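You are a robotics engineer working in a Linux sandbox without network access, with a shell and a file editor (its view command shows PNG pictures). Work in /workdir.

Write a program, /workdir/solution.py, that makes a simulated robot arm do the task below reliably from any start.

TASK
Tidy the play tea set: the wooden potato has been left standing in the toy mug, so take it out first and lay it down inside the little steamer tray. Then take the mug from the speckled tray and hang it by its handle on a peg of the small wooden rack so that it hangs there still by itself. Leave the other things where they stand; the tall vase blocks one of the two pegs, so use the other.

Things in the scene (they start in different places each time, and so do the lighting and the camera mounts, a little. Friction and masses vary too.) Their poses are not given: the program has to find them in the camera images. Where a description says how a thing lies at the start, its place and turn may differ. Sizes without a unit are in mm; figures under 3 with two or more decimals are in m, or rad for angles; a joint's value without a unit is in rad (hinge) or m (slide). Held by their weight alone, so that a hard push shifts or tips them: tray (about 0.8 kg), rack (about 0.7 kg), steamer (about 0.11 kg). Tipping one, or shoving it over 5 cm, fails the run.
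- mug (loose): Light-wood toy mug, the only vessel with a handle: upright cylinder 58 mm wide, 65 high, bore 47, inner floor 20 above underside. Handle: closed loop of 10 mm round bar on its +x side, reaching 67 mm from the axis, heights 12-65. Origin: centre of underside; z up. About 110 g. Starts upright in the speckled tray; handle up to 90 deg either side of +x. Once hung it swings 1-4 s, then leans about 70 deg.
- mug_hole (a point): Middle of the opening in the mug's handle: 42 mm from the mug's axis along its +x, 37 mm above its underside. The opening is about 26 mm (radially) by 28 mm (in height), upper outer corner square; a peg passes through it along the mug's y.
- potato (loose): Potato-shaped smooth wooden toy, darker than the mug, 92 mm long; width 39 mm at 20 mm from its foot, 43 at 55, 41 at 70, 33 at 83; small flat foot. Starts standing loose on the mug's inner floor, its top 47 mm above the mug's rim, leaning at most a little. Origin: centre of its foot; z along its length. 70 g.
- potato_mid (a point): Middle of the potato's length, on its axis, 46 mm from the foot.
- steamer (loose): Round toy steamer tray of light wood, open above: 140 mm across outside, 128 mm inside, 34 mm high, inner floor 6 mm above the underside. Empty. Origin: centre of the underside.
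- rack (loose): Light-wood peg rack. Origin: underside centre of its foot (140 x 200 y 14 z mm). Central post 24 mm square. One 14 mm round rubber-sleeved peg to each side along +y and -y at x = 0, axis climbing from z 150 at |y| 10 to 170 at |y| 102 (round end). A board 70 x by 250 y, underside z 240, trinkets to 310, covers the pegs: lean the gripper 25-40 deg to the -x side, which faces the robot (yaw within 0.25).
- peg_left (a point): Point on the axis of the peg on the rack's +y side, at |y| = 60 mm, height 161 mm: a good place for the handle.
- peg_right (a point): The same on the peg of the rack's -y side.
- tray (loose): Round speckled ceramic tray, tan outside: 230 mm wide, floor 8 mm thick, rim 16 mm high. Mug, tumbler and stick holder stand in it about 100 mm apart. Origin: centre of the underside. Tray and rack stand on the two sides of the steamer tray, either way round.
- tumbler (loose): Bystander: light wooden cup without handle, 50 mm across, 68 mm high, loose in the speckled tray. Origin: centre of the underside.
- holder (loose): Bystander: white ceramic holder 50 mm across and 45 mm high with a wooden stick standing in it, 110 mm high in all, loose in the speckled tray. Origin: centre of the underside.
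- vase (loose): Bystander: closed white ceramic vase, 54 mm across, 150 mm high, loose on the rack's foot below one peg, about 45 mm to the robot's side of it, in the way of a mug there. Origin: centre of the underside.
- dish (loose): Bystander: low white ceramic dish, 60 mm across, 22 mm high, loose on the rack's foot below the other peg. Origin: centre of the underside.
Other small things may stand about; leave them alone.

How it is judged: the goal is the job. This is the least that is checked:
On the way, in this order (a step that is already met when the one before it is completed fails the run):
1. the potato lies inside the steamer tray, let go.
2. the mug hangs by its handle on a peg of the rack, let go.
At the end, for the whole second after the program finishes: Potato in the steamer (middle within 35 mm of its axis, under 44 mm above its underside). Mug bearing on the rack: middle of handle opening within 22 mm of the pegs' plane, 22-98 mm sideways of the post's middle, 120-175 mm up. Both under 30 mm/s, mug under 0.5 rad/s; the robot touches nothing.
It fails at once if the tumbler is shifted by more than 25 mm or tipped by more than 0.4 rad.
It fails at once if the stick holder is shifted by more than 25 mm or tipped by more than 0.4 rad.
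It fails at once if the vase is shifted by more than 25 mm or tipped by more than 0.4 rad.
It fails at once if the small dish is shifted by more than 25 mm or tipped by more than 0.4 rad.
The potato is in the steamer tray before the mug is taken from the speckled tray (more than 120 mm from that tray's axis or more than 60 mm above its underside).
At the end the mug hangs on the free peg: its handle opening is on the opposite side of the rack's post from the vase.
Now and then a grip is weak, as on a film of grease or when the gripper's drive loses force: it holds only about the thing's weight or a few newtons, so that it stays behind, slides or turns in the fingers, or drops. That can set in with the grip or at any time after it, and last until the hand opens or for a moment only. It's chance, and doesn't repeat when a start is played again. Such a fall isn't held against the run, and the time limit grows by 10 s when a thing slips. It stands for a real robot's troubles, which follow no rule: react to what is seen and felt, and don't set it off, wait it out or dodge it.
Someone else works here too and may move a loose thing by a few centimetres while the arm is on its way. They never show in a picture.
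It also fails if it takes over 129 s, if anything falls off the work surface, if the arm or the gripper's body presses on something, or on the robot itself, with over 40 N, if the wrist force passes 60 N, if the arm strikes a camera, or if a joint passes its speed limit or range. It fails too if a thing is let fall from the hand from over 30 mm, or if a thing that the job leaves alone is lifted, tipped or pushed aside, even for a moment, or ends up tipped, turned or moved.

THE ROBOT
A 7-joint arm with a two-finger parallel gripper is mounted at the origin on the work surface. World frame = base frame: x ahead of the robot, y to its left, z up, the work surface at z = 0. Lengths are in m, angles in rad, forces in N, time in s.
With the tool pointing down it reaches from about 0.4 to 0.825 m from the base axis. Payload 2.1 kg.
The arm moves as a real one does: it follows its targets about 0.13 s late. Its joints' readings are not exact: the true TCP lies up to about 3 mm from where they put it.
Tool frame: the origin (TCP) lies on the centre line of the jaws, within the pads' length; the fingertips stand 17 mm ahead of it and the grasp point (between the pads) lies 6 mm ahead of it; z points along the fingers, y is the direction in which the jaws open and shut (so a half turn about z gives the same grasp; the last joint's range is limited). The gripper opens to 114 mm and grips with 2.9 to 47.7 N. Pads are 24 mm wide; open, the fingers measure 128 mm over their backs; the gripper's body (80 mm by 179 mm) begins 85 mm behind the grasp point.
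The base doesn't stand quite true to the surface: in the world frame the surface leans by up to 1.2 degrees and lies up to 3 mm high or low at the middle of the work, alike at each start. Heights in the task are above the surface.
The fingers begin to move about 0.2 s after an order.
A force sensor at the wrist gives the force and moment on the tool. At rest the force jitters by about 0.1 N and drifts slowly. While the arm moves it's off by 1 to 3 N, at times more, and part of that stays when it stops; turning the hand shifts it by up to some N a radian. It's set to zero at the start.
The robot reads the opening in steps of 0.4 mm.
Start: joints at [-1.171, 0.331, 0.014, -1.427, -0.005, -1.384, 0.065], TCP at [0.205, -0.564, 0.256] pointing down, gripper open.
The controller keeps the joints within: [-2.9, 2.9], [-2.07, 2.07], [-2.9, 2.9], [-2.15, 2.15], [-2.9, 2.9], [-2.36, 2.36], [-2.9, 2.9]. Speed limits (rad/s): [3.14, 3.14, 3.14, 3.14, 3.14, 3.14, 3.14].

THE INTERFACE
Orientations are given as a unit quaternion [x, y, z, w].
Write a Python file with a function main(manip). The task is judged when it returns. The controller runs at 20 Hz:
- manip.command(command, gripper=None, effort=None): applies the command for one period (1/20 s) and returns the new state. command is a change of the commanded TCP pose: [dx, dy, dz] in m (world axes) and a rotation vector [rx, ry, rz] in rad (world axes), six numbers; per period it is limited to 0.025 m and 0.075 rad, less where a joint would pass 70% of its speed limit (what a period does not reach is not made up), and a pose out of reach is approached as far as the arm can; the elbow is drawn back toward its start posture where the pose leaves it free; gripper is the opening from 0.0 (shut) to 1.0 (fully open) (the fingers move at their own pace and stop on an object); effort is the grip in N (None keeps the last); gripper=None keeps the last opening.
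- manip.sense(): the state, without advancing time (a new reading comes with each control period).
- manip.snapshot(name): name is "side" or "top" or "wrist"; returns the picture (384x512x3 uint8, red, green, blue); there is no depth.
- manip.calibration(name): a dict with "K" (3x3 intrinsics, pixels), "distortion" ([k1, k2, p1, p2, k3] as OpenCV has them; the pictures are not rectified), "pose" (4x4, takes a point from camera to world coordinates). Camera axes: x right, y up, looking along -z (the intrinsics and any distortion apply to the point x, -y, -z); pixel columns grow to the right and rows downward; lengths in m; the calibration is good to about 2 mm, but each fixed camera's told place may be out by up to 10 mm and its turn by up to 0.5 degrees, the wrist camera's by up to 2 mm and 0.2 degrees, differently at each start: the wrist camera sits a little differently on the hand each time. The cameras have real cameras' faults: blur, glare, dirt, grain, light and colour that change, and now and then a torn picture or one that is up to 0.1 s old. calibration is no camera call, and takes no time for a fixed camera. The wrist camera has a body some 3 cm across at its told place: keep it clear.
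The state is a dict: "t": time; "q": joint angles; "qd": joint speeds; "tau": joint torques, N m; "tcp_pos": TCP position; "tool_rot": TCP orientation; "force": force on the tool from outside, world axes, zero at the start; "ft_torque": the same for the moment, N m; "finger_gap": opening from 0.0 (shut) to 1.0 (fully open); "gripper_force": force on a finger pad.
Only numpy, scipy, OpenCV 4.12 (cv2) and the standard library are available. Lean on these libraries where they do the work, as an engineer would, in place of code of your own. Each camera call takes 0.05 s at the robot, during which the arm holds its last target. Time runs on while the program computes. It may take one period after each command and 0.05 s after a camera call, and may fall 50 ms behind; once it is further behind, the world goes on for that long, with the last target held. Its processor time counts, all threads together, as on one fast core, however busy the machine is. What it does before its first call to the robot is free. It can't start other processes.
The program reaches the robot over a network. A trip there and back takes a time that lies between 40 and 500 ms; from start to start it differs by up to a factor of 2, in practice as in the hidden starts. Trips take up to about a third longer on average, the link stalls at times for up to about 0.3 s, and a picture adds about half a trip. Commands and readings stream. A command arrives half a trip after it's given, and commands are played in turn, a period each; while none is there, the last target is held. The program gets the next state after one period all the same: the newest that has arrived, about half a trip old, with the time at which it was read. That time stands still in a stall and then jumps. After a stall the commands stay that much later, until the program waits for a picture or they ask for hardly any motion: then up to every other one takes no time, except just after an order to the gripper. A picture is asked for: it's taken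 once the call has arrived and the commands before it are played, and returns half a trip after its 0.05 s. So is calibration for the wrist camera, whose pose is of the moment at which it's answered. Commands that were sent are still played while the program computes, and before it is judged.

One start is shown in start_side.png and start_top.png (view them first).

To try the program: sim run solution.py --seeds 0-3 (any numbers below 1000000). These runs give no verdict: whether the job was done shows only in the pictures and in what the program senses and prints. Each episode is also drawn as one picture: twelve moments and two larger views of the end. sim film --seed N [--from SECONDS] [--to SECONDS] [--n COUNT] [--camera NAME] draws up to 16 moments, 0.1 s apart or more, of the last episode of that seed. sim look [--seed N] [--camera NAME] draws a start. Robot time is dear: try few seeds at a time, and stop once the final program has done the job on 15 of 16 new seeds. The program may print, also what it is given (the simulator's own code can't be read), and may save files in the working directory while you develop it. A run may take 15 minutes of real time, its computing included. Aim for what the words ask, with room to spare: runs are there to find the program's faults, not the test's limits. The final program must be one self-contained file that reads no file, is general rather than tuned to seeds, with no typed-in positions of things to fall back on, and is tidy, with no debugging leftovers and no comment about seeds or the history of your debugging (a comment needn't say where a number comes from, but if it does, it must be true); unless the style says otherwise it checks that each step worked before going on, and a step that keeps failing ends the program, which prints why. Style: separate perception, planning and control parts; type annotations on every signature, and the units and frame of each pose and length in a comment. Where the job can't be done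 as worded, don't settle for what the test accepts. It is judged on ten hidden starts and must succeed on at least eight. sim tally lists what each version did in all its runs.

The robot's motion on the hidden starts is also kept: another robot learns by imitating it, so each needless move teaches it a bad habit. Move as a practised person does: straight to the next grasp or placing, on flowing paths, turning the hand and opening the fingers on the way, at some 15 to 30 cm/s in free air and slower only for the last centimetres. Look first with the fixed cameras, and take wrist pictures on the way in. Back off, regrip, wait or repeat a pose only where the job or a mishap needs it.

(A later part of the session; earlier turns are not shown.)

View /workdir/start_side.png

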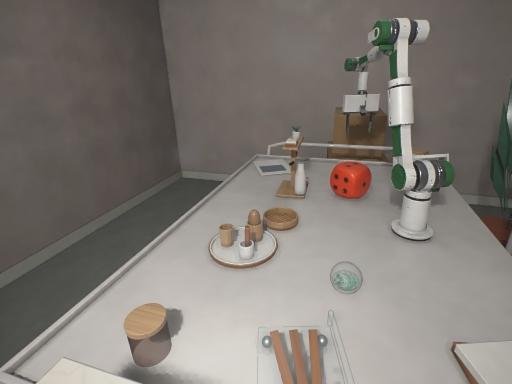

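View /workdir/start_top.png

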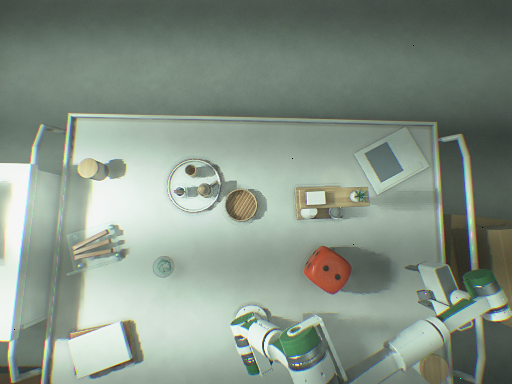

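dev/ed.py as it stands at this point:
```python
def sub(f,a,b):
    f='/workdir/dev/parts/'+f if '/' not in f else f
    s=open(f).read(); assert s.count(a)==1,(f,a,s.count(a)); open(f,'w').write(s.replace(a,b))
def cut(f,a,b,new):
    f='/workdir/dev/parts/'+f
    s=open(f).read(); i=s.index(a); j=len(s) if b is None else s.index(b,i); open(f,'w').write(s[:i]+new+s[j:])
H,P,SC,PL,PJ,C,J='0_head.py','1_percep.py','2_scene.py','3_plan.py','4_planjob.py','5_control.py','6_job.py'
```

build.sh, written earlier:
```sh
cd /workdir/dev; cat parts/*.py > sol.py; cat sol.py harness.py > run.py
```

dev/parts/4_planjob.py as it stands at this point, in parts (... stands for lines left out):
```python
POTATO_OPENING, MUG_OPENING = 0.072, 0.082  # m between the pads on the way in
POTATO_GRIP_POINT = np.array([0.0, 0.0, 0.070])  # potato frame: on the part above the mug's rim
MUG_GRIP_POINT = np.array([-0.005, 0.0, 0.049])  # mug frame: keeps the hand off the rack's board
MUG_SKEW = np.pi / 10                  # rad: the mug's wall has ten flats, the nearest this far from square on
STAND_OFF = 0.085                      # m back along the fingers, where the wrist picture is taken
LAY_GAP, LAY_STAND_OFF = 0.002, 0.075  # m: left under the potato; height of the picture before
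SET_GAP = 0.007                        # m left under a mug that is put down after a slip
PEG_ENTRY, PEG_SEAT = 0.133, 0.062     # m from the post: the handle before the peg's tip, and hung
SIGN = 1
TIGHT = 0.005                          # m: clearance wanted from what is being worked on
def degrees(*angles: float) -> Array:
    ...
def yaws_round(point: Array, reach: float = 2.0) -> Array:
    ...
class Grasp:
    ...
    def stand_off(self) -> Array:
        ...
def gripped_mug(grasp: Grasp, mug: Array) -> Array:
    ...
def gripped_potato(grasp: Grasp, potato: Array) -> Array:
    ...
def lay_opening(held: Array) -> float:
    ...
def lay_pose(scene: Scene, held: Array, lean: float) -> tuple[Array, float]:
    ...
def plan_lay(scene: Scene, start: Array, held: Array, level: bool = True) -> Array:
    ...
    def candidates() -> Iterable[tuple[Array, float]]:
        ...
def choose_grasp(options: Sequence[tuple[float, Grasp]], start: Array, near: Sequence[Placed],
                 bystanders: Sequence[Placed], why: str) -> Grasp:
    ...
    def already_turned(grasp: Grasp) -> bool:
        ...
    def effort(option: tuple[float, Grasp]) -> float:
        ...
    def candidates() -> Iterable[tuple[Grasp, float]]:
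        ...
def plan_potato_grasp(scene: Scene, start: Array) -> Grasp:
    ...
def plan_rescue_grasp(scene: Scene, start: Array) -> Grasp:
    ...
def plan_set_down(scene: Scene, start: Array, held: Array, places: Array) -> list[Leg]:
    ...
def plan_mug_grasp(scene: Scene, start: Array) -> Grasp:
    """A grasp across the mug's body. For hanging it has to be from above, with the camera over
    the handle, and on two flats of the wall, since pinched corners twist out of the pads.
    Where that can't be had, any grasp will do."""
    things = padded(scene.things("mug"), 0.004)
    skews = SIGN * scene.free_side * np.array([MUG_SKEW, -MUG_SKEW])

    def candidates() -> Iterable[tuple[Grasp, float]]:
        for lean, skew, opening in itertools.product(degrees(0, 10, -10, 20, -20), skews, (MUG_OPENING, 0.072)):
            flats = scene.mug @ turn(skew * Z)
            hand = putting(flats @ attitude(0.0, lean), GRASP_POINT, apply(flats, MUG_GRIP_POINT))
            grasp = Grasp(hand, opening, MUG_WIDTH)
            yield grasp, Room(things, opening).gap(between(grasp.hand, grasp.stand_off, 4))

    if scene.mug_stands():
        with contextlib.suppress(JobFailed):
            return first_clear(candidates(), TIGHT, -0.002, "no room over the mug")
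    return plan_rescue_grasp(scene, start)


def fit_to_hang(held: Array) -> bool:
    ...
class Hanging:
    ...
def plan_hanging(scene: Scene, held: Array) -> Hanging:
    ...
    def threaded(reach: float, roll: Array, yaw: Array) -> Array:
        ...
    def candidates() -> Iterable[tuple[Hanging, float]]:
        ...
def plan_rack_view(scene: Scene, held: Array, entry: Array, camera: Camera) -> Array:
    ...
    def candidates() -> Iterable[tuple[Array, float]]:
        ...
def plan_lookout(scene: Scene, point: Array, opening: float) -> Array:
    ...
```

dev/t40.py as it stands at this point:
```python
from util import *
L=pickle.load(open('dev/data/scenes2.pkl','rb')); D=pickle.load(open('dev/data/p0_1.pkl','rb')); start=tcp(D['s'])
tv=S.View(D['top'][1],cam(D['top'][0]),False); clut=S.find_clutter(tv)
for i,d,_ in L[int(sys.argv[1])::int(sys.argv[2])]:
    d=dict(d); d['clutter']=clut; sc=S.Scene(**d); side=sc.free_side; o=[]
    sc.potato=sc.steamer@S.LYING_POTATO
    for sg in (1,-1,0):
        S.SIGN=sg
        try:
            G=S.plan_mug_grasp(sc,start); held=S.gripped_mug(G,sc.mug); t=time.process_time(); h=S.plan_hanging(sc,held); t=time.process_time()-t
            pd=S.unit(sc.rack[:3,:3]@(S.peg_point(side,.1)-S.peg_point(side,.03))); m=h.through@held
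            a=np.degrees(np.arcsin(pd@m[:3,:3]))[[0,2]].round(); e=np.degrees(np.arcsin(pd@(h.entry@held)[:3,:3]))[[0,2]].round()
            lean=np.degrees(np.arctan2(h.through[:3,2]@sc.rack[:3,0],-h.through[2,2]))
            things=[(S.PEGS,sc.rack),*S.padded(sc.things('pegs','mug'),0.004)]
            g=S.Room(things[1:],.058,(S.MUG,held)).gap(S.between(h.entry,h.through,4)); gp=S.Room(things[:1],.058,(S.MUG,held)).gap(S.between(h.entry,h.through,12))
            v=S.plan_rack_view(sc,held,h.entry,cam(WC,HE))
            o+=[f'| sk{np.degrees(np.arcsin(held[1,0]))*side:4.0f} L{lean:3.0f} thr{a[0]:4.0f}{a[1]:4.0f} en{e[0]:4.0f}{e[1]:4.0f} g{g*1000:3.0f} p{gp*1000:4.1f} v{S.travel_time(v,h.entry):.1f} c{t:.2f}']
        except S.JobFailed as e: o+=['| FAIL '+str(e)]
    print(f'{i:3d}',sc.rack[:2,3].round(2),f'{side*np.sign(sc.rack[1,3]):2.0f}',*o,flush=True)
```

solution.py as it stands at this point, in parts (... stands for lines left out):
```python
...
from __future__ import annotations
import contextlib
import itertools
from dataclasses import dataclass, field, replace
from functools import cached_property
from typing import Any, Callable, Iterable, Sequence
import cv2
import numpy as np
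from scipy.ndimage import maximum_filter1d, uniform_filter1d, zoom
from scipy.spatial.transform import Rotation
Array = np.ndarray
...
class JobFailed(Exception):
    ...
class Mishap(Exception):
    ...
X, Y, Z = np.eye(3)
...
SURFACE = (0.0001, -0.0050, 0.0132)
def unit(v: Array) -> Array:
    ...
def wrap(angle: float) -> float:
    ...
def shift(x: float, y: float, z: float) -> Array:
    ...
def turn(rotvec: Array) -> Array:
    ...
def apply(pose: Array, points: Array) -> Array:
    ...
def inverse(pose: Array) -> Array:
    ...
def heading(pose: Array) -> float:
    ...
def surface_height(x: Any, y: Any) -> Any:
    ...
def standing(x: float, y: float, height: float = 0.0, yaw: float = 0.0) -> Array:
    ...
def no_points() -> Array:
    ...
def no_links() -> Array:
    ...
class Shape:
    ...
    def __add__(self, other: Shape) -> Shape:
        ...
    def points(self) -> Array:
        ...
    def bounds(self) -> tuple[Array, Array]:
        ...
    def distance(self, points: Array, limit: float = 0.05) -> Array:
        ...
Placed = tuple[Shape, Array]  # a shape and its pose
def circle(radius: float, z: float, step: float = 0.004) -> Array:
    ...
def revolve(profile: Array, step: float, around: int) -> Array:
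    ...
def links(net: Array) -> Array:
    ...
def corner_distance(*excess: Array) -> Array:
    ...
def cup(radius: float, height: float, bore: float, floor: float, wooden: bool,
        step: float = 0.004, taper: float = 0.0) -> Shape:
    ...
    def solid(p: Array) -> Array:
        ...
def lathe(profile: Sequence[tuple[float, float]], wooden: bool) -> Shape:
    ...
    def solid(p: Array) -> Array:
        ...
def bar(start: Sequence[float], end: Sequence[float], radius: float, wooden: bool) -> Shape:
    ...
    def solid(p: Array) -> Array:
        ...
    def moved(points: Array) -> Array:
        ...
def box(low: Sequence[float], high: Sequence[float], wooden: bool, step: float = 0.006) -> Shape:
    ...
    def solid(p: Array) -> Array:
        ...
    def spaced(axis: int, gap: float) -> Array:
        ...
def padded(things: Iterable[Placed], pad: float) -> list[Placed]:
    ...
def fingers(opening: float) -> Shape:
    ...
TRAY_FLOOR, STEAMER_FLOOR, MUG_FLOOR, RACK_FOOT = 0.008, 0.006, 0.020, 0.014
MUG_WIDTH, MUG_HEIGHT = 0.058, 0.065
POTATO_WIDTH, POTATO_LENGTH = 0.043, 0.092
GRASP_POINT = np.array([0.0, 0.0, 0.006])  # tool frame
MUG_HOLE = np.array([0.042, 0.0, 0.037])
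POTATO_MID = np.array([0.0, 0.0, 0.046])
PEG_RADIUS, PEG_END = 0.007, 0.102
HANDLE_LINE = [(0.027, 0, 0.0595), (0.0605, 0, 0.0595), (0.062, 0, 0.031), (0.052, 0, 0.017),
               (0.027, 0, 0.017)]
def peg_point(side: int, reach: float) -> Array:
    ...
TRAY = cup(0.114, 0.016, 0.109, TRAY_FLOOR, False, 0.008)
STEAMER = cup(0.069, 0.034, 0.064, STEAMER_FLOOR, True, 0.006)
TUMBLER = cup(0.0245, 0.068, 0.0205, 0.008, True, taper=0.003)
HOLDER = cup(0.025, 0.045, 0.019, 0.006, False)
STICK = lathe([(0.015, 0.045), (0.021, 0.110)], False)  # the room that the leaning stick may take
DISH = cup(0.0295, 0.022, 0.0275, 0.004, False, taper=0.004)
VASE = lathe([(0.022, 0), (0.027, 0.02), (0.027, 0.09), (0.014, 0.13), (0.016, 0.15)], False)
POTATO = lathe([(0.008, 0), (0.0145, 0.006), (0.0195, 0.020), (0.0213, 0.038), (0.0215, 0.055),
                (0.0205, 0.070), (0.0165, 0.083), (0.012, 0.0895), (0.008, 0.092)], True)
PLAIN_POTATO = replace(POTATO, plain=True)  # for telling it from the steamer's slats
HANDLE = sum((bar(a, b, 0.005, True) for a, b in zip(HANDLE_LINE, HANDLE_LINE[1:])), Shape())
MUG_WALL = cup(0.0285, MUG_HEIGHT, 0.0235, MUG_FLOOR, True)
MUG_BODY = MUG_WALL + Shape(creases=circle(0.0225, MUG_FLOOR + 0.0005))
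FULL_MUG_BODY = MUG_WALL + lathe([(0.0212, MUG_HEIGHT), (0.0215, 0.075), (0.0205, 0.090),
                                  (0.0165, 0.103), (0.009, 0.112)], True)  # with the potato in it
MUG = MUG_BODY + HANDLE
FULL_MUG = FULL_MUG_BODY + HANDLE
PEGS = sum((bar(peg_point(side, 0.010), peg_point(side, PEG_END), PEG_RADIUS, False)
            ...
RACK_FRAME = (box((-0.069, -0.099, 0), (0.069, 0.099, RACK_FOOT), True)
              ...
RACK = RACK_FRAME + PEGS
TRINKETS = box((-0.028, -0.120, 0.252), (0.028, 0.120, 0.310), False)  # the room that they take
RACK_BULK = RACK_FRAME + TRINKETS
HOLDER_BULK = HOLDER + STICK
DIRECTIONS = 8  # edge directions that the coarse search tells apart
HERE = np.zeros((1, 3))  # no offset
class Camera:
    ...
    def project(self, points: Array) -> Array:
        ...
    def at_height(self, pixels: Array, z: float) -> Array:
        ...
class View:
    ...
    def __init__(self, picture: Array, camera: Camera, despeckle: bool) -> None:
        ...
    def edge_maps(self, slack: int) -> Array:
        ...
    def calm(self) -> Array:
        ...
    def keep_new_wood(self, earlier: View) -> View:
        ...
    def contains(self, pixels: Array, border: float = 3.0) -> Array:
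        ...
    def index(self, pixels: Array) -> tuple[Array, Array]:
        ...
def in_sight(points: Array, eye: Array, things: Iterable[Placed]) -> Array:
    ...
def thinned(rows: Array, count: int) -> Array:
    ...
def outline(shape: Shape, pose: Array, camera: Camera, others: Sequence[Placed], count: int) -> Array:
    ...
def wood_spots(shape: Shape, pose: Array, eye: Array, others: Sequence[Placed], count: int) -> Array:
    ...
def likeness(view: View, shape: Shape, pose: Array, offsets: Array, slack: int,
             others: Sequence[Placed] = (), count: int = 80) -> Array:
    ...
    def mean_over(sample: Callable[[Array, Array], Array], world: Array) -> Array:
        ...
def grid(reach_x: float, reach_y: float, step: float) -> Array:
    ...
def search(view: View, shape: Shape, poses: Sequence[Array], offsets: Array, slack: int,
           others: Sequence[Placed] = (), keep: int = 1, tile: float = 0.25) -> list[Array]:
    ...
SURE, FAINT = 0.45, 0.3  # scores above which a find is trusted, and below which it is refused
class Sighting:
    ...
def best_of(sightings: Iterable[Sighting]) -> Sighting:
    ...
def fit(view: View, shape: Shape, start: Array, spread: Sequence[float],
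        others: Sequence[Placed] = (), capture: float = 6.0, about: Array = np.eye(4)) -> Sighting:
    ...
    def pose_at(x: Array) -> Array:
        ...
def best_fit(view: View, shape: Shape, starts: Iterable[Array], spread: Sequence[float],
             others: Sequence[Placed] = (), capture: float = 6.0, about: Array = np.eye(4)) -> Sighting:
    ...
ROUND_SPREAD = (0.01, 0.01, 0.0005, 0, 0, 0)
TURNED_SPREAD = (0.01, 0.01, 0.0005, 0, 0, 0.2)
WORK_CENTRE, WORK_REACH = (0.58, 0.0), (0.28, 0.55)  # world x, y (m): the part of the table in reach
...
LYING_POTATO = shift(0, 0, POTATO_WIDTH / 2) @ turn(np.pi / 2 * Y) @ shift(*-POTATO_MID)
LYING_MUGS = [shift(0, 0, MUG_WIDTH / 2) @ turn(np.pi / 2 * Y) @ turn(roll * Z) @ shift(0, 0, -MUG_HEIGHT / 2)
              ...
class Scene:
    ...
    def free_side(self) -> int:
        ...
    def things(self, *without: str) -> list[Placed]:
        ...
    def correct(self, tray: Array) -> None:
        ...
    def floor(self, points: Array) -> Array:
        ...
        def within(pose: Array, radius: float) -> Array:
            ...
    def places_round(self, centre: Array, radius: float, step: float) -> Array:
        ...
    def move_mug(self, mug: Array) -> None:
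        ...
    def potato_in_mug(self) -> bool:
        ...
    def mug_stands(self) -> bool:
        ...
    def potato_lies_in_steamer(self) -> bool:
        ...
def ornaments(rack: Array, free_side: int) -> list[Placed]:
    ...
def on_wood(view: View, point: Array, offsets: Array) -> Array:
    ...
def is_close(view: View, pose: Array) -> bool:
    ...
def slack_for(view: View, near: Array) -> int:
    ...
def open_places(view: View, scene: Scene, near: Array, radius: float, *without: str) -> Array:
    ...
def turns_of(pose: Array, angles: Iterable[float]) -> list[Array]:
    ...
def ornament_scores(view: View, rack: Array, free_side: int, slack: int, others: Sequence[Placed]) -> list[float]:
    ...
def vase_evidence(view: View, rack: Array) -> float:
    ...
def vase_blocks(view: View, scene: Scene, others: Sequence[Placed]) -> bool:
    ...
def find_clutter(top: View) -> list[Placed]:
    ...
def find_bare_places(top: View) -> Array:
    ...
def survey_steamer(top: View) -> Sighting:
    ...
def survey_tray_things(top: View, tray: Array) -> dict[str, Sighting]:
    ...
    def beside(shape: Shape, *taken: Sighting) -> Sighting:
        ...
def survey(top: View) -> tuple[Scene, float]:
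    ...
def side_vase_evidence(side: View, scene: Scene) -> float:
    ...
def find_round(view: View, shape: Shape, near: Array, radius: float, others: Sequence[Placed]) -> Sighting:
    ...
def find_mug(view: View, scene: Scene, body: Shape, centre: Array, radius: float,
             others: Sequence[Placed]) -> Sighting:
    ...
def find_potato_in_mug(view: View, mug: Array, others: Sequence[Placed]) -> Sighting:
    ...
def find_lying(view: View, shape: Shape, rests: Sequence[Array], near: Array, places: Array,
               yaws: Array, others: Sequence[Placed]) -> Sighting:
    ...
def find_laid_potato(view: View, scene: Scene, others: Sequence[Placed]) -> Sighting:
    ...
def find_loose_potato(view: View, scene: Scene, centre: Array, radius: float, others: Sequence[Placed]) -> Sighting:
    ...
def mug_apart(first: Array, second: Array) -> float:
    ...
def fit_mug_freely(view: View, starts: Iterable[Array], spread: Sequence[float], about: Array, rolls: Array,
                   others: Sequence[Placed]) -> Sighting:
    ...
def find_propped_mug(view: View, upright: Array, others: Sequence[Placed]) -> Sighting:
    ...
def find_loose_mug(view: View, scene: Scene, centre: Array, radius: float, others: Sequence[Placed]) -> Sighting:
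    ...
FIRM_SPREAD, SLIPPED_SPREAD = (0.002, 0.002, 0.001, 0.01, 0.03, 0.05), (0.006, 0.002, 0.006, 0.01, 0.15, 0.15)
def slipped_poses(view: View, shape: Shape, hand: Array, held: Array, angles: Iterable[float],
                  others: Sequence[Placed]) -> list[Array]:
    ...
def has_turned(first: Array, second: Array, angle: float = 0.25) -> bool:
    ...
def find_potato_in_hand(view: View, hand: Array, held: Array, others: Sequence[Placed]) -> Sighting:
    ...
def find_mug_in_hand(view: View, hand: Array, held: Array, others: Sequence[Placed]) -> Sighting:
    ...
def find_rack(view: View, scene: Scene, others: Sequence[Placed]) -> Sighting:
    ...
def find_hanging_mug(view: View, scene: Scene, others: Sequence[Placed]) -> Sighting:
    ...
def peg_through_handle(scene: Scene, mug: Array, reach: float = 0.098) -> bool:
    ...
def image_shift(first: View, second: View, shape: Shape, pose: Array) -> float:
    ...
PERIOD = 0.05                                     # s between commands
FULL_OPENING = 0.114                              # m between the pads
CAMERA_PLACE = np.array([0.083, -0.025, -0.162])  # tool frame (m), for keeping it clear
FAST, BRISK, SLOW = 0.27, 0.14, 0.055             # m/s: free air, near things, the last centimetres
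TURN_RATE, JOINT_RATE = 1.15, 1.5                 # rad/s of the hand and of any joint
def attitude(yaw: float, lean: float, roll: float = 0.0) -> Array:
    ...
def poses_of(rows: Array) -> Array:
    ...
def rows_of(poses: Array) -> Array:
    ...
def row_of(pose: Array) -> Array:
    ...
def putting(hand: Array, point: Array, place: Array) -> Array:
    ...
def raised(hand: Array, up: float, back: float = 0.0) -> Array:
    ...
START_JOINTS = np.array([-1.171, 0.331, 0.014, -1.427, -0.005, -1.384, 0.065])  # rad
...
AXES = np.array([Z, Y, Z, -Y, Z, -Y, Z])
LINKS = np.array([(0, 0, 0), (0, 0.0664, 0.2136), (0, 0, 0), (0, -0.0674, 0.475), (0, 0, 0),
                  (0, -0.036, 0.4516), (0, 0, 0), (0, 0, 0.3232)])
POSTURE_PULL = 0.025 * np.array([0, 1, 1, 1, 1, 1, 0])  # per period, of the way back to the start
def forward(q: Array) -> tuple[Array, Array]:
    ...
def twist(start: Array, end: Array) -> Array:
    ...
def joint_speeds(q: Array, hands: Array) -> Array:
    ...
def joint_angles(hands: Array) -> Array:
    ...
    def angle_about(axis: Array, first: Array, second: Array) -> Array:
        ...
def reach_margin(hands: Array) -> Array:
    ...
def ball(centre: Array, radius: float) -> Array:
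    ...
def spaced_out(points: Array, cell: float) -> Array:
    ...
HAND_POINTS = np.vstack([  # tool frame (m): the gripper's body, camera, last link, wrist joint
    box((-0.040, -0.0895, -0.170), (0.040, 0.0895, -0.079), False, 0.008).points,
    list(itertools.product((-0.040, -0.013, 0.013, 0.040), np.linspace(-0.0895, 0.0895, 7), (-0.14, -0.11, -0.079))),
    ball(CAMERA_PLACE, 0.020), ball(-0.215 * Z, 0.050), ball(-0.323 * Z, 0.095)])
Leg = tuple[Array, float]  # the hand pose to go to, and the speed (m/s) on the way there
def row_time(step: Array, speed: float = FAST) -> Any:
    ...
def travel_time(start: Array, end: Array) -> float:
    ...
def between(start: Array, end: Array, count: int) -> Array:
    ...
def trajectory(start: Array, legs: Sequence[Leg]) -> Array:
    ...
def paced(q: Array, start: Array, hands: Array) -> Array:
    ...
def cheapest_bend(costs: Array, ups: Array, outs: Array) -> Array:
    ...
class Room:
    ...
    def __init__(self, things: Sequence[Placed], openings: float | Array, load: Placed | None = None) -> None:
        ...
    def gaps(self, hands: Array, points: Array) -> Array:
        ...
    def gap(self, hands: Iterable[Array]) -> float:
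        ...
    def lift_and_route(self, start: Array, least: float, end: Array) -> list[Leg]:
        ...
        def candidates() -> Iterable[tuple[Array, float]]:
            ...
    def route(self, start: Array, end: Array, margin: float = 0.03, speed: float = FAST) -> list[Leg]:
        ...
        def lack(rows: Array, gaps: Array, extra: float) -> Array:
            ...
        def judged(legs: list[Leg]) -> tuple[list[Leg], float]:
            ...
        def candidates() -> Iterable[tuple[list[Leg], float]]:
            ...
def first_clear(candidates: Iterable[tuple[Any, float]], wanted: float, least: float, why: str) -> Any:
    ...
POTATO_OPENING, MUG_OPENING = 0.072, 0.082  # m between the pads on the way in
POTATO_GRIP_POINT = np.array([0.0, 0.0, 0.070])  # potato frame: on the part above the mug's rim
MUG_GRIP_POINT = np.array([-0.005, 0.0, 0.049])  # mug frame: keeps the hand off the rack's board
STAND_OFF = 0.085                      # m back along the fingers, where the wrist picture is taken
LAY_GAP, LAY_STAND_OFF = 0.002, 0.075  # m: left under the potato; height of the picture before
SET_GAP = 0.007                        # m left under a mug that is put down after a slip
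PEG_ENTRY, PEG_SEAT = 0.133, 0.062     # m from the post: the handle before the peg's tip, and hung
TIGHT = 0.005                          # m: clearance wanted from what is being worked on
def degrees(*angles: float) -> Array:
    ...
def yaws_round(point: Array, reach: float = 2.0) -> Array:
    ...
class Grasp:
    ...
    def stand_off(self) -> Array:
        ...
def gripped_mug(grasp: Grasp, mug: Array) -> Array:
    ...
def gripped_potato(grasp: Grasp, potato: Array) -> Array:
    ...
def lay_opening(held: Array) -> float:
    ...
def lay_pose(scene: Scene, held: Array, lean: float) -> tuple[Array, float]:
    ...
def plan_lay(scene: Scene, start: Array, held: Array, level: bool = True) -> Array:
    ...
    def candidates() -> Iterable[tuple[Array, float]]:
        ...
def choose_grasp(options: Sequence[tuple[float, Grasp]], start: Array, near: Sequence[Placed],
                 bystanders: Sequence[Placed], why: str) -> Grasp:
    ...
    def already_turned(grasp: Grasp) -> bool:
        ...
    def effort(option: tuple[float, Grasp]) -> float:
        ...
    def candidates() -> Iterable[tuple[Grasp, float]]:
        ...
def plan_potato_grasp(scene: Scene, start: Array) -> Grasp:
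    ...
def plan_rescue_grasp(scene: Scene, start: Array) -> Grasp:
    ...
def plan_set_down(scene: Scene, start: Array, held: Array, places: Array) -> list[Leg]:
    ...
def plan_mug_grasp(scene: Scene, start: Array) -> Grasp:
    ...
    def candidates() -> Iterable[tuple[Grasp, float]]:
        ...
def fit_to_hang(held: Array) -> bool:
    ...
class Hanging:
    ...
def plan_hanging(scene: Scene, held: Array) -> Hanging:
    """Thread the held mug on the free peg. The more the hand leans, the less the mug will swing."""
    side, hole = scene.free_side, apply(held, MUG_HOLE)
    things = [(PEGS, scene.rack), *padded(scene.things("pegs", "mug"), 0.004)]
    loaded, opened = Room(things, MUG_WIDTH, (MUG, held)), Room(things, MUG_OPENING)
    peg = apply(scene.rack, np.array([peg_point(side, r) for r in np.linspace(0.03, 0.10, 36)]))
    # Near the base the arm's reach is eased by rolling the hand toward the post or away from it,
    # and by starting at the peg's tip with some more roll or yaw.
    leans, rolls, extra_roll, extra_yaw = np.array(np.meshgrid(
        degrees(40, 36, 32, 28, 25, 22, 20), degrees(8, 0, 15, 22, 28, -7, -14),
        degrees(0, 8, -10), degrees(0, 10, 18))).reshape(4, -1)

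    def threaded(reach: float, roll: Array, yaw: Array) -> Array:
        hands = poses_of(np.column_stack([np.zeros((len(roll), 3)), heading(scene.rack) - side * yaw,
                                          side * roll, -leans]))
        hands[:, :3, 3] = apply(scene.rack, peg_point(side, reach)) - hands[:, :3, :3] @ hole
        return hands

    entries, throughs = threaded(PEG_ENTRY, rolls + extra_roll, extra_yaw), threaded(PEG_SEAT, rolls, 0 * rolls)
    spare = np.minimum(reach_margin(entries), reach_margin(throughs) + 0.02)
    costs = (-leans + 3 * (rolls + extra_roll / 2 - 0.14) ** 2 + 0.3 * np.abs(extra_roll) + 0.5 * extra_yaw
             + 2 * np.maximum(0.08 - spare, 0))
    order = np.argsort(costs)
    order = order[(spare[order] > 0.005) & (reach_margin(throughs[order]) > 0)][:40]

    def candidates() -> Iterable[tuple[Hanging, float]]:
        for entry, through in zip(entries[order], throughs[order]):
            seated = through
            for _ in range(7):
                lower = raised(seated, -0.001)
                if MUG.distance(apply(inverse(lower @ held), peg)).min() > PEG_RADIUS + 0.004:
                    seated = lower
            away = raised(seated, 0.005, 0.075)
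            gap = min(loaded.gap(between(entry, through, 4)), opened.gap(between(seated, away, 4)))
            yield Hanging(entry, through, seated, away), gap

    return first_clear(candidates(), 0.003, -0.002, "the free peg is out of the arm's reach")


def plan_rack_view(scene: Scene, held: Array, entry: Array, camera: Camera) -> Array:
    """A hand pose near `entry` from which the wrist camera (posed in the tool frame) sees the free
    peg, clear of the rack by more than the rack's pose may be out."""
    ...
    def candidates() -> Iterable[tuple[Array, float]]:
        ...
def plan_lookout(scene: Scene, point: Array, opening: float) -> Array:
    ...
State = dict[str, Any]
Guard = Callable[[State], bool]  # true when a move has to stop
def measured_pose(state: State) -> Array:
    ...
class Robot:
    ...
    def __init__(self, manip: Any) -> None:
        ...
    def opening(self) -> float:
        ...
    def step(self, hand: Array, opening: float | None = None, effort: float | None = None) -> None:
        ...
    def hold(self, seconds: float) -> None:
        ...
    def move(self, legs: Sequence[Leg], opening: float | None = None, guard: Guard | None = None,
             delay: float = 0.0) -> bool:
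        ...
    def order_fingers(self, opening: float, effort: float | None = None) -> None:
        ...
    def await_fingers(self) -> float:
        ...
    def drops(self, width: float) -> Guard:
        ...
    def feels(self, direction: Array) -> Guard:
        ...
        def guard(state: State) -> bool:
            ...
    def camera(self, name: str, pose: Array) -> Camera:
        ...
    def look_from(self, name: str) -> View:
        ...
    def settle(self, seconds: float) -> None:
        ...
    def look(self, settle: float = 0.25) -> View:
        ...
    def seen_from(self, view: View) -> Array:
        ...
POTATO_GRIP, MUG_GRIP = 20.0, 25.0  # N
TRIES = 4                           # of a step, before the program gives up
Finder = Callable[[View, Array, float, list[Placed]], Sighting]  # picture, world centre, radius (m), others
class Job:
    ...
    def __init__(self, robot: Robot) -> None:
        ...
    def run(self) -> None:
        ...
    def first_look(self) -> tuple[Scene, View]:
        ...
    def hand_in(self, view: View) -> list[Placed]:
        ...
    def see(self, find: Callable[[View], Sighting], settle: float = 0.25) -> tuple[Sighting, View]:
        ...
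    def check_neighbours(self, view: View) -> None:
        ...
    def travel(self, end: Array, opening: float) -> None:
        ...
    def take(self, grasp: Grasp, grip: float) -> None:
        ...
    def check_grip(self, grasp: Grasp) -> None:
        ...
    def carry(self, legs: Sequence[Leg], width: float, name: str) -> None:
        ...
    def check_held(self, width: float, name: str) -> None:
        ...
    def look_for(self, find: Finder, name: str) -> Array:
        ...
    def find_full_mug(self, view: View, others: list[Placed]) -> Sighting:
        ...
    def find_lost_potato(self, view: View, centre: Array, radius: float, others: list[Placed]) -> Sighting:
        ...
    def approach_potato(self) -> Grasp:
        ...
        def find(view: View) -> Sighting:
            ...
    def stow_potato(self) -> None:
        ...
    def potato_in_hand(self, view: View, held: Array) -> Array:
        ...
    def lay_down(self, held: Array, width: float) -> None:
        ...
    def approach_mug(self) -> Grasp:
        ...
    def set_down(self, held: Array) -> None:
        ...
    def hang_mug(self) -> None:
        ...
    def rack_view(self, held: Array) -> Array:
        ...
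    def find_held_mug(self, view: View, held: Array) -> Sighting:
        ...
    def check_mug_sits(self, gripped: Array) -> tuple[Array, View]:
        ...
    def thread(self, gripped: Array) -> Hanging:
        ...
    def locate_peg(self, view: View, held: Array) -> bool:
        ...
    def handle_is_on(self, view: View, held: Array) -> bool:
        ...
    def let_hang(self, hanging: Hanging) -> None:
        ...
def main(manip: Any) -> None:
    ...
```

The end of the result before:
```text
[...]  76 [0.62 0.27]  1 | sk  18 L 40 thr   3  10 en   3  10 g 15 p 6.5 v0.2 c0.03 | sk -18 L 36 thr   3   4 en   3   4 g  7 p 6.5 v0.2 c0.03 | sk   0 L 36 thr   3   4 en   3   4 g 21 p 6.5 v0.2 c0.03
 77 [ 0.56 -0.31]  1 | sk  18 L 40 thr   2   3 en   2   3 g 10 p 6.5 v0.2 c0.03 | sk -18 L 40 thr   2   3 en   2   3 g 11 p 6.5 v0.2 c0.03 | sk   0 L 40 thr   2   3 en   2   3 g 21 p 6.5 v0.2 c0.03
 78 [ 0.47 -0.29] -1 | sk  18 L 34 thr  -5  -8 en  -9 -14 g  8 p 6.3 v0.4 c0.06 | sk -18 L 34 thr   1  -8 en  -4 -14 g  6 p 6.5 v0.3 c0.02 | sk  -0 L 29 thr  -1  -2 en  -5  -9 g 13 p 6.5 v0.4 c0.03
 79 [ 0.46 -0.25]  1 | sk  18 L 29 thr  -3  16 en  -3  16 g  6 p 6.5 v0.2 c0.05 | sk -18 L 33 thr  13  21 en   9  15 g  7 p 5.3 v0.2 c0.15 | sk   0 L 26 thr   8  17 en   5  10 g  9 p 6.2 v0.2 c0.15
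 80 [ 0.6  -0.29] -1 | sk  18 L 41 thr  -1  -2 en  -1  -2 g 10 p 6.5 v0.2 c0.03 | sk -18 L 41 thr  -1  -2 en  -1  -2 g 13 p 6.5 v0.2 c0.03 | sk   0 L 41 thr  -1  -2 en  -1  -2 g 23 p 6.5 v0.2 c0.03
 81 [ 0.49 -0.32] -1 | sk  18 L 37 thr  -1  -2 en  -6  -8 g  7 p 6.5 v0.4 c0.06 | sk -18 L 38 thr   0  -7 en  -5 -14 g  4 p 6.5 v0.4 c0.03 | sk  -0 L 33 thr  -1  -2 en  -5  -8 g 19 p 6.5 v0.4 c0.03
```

```bash
cd /workdir/dev; python3 - <<'E'
from ed import *
sub(PJ,"SIGN = 1\n","")
sub(PJ,"    skews = SIGN * scene.free_side * np.array([MUG_SKEW, -MUG_SKEW])\n","    skews = np.sign(scene.rack[1, 3]) * np.array([MUG_SKEW, -MUG_SKEW])  # the first eases the reach at the rack\n")
sub(PJ,"""padded(scene.things("pegs", "mug"), 0.004)]""","""padded(scene.things("pegs", "mug"), 0.008)]""")
sub(PJ,"""0.003, -0.002, "the free peg is out""","""0.003, -0.005, "the free peg is out""")
sub('/workdir/dev/t40.py',"for sg in (1,-1,0):","for sg in (1,):")
sub('/workdir/dev/t40.py',"*S.padded(sc.things('pegs','mug'),0.004)]","*sc.things('pegs','mug')]")
E
sh build.sh; cd ..; for k in 0 1 2 3; do python3 dev/t40.py $k 4 > /tmp/o$k.txt & done; wait; cat /tmp/o?.txt | sort -n | paste - -
```

```text
  2 [0.62 0.28]  1 | sk  18 L 41 thr  -1  -2 en  -1  -2 g 14 p 6.5 v0.2 c0.03	  3 [ 0.57 -0.29]  1 | sk  18 L 41 thr  -2  -3 en  -2  -3 g 14 p 6.5 v0.2 c0.03
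  4 [0.59 0.18] -1 | sk -18 L 34 thr  -0  -9 en  -4 -16 g 14 p 6.5 v0.2 c0.24	  5 [ 0.51 -0.33] -1 | sk -18 L 34 thr   1  -8 en   1  -8 g 14 p 6.5 v0.7 c0.03
  6 [0.61 0.3 ] -1 | sk -18 L 38 thr  -1  -8 en  -1  -8 g 18 p 6.5 v0.2 c0.03	  7 [ 0.55 -0.24] -1 | sk -18 L 34 thr   1  -8 en   1  -8 g 14 p 6.5 v0.7 c0.08
  8 [0.56 0.22] -1 | sk -18 L 25 thr  16  10 en   7  15 g  5 p 4.9 v0.3 c0.60	  9 [ 0.53 -0.27]  1 | sk  18 L 41 thr  -2  -3 en  -2  -3 g 14 p 6.5 v0.2 c0.04
 10 [0.61 0.19] -1 | sk -18 L 34 thr  -0  -9 en  -0  -9 g 14 p 6.5 v0.2 c0.10	 11 [0.59 0.26]  1 | sk  18 L 41 thr  -2   4 en  -2   4 g 19 p 6.5 v0.2 c0.03
 12 [ 0.63 -0.19] -1 | sk -18 L 42 thr  -0  -7 en  -0  -7 g 23 p 6.5 v0.2 c0.04	 13 [ 0.63 -0.19] -1 | sk -18 L 37 thr  -1  -2 en  -1  -2 g 14 p 6.5 v0.2 c0.03
 14 [ 0.53 -0.17]  1 | sk  18 L 40 thr  -4   9 en  -4   9 g 25 p 6.5 v0.2 c0.03	 15 [0.57 0.31]  1 | sk  18 L 41 thr  -1  -2 en  -1  -2 g 14 p 6.5 v0.2 c0.03
 16 [ 0.56 -0.32] -1 | sk -18 L 42 thr  -0  -7 en  -0  -7 g 22 p 6.5 v0.2 c0.04	 17 [0.58 0.22] -1 | sk -18 L 36 thr   9 -14 en   4 -21 g 14 p 6.1 v0.1 c0.54
 18 [ 0.56 -0.24] -1 | sk -18 L 34 thr   1  -8 en   1  -8 g 14 p 6.5 v0.7 c0.10	 19 [ 0.48 -0.31]  1 | sk  18 L 40 thr   1  14 en   1  14 g 24 p 6.5 v0.2 c0.03
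 20 [ 0.56 -0.19] -1 | sk -18 L 34 thr   1  -8 en   1  -8 g 14 p 6.5 v0.7 c0.10	 21 [0.57 0.31]  1 | sk  18 L 41 thr  -1  -2 en  -1  -2 g 14 p 6.5 v0.2 c0.03
 22 [ 0.64 -0.08]  1 | sk  18 L 40 thr   2   9 en   2   9 g 19 p 6.5 v0.2 c0.02	 23 [0.56 0.29]  1 | sk  18 L 41 thr  -2   4 en  -2   4 g 19 p 6.5 v0.2 c0.03
 24 [ 0.58 -0.27] -1 | sk -18 L 44 thr   2 -11 en   2 -11 g 19 p 6.5 v0.1 c0.04	 25 [0.57 0.29]  1 | sk  18 L 40 thr  -2   4 en  -2   4 g 19 p 6.5 v0.2 c0.04
 26 [0.65 0.15]  1 | sk  18 L 36 thr   2  10 en   2  10 g 13 p 6.5 v0.2 c0.05	 27 [ 0.51 -0.31] -1 | sk -18 L 34 thr   1  -8 en   1  -8 g 14 p 6.5 v0.7 c0.08
 28 [0.54 0.33]  1 | sk  18 L 41 thr  -1  -2 en  -1  -2 g 14 p 6.5 v0.2 c0.04	 29 [0.67 0.14]  1 | sk  18 L 41 thr  -2   4 en  -2   4 g 19 p 6.5 v0.2 c0.04
 30 [0.54 0.32] -1 | sk -18 L 34 thr  -0  -9 en  -0  -9 g 14 p 6.5 v0.2 c0.15	 31 [ 0.62 -0.24]  1 | sk  18 L 40 thr  -3   3 en  -3   3 g 19 p 6.5 v0.2 c0.03
 32 [ 0.53 -0.22] -1 | sk -18 L 34 thr   7  -8 en   2 -14 g 18 p 6.4 v0.3 c0.31	 33 [ 0.53 -0.3 ]  1 | sk  18 L 40 thr  -3   3 en  -3   3 g 19 p 6.5 v0.2 c0.02
 34 [0.59 0.33]  1 | sk  18 L 40 thr  -2   4 en  -2   4 g 19 p 6.5 v0.2 c0.03	 35 [ 0.58 -0.31] -1 | sk -18 L 41 thr  -1  -1 en  -1  -1 g 17 p 6.5 v0.2 c0.04
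 36 [0.64 0.24]  1 | sk  18 L 40 thr  -2   4 en  -2   4 g 19 p 6.5 v0.2 c0.03	 37 [ 0.46 -0.24]  1 | sk  18 L 40 thr   0  14 en   0  14 g 24 p 6.5 v0.2 c0.03
 38 [0.66 0.1 ] -1 | sk -18 L 34 thr  -0  -9 en   5  -0 g 14 p 6.5 v0.2 c0.11	 39 [ 0.54 -0.15]  1 | sk  18 L 32 thr  -2  16 en  -2  16 g 15 p 6.5 v0.2 c0.07
 40 [ 0.5  -0.29]  1 | sk  18 L 40 thr   1  14 en   1  14 g 24 p 6.5 v0.2 c0.03	 41 [0.53 0.31] -1 | sk -18 L 28 thr  13   3 en  10  -4 g 11 p 5.4 v0.6 c0.55
 42 [0.56 0.26]  1 | sk  18 L 36 thr   0  16 en   0  16 g 20 p 6.5 v0.2 c0.07	 43 [0.69 0.15]  1 | sk  18 L 40 thr   1  15 en   1  15 g 23 p 6.5 v0.2 c0.03
 44 [0.53 0.32]  1 | sk  18 L 36 thr  -4  11 en  -4  11 g 20 p 6.5 v0.2 c0.07	 45 [0.56 0.2 ]  1 | sk  18 L 32 thr  -1  17 en  -1  17 g 15 p 6.5 v0.2 c0.27
 46 [0.61 0.32]  1 | sk  18 L 40 thr  -2   4 en  -2   4 g 19 p 6.5 v0.2 c0.03	 47 [0.62 0.23]  1 | sk  18 L 41 thr  -1  -2 en  -1  -2 g 14 p 6.5 v0.2 c0.03
 48 [0.5  0.34]  1 | sk  18 L 40 thr  -3  10 en  -3  10 g 25 p 6.5 v0.2 c0.03	 49 [0.53 0.23]  1 | sk  18 L 32 thr  -1  17 en  -1  17 g 15 p 6.5 v0.2 c0.09
 50 [0.65 0.22] -1 | sk -18 L 37 thr  -2  -3 en  -2  -3 g 14 p 6.5 v0.2 c0.05	 51 [ 0.68 -0.15] -1 | sk -18 L 44 thr   2 -12 en   2 -12 g 18 p 6.5 v0.1 c0.03
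 52 [ 0.6 -0.3]  1 | sk  18 L 40 thr   2   9 en   2   9 g 19 p 6.5 v0.2 c0.03	 53 [ 0.55 -0.28]  1 | sk  18 L 41 thr  -2  -3 en  -2  -3 g 13 p 6.5 v0.2 c0.04
 54 [ 0.49 -0.23]  1 | sk  18 L 40 thr   0  14 en   0  14 g 24 p 6.5 v0.2 c0.03	 55 [ 0.47 -0.29]  1 | sk  18 L 40 thr   1  14 en   1  14 g 24 p 6.5 v0.2 c0.03
 56 [0.61 0.19] -1 | sk -18 L 32 thr  11  10 en  11  10 g  9 p 5.7 v0.2 c0.54	 57 [0.53 0.17] -1 | FAIL the free peg is out of the arm's reach
 58 [ 0.7  -0.14]  1 | sk  18 L 40 thr   1  14 en   1  14 g 24 p 6.5 v0.2 c0.03	 59 [ 0.53 -0.28]  1 | sk  18 L 40 thr  -3   3 en  -3   3 g 19 p 6.5 v0.2 c0.03
 60 [ 0.6 -0.3]  1 | sk  18 L 41 thr  -2  -3 en  -2  -3 g 13 p 6.5 v0.2 c0.04	 61 [ 0.6  -0.23] -1 | sk -18 L 44 thr   2 -11 en   2 -11 g 19 p 6.5 v0.1 c0.03
 62 [ 0.66 -0.2 ]  1 | sk  18 L 40 thr   2   9 en   2   9 g 19 p 6.5 v0.2 c0.03	 63 [ 0.55 -0.26]  1 | sk  18 L 40 thr  -3   3 en  -3   3 g 19 p 6.5 v0.2 c0.04
 64 [ 0.61 -0.16] -1 | sk -18 L 34 thr   1  -8 en   1  -8 g 14 p 6.5 v0.3 c0.04	 65 [ 0.61 -0.32]  1 | sk  18 L 40 thr  -3   3 en  -3   3 g 19 p 6.5 v0.2 c0.03
 66 [ 0.54 -0.29] -1 | sk -18 L 38 thr   0  -7 en   0  -7 g 18 p 6.5 v0.2 c0.03	 67 [ 0.56 -0.25] -1 | sk -18 L 34 thr   1  -8 en   1  -8 g 14 p 6.5 v0.3 c0.04
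 68 [0.69 0.15]  1 | sk  18 L 40 thr   1  15 en   1  15 g 23 p 6.5 v0.2 c0.03	 69 [0.69 0.16]  1 | sk  18 L 40 thr   1  15 en   1  15 g 23 p 6.5 v0.2 c0.03
 70 [0.5  0.29]  1 | sk  18 L 32 thr  -1  17 en  -1  17 g 14 p 6.5 v0.2 c0.22	 71 [0.6  0.33] -1 | sk -18 L 38 thr  -1  -9 en  -1  -9 g 18 p 6.5 v0.2 c0.05
 72 [ 0.55 -0.27] -1 | sk -18 L 34 thr   1  -8 en   1  -8 g 14 p 6.5 v0.3 c0.04	 73 [ 0.49 -0.32]  1 | sk  18 L 41 thr  -2  -3 en  -2  -3 g 13 p 6.5 v0.2 c0.04
 74 [ 0.51 -0.32]  1 | sk  18 L 41 thr  -2  -3 en  -2  -3 g 14 p 6.5 v0.2 c0.03	 75 [0.64 0.27] -1 | sk -18 L 37 thr  -2  -3 en  -2  -3 g 14 p 6.5 v0.2 c0.06
 76 [0.62 0.27]  1 | sk  18 L 40 thr   3  10 en   3  10 g 19 p 6.5 v0.2 c0.03	 77 [ 0.56 -0.31]  1 | sk  18 L 40 thr  -3   3 en  -3   3 g 19 p 6.5 v0.2 c0.04
 78 [ 0.47 -0.29] -1 | sk -18 L 35 thr   4 -13 en   4 -13 g 14 p 6.5 v0.4 c0.08	 79 [ 0.46 -0.25]  1 | sk  18 L 33 thr   2  21 en  -2  15 g 17 p 6.5 v0.2 c0.11
 80 [ 0.6  -0.29] -1 | sk -18 L 41 thr  -1  -2 en  -1  -2 g 17 p 6.5 v0.2 c0.03	 81 [ 0.49 -0.32] -1 | sk -18 L 34 thr   1  -8 en   1  -8 g 14 p 6.5 v0.6 c0.03
```

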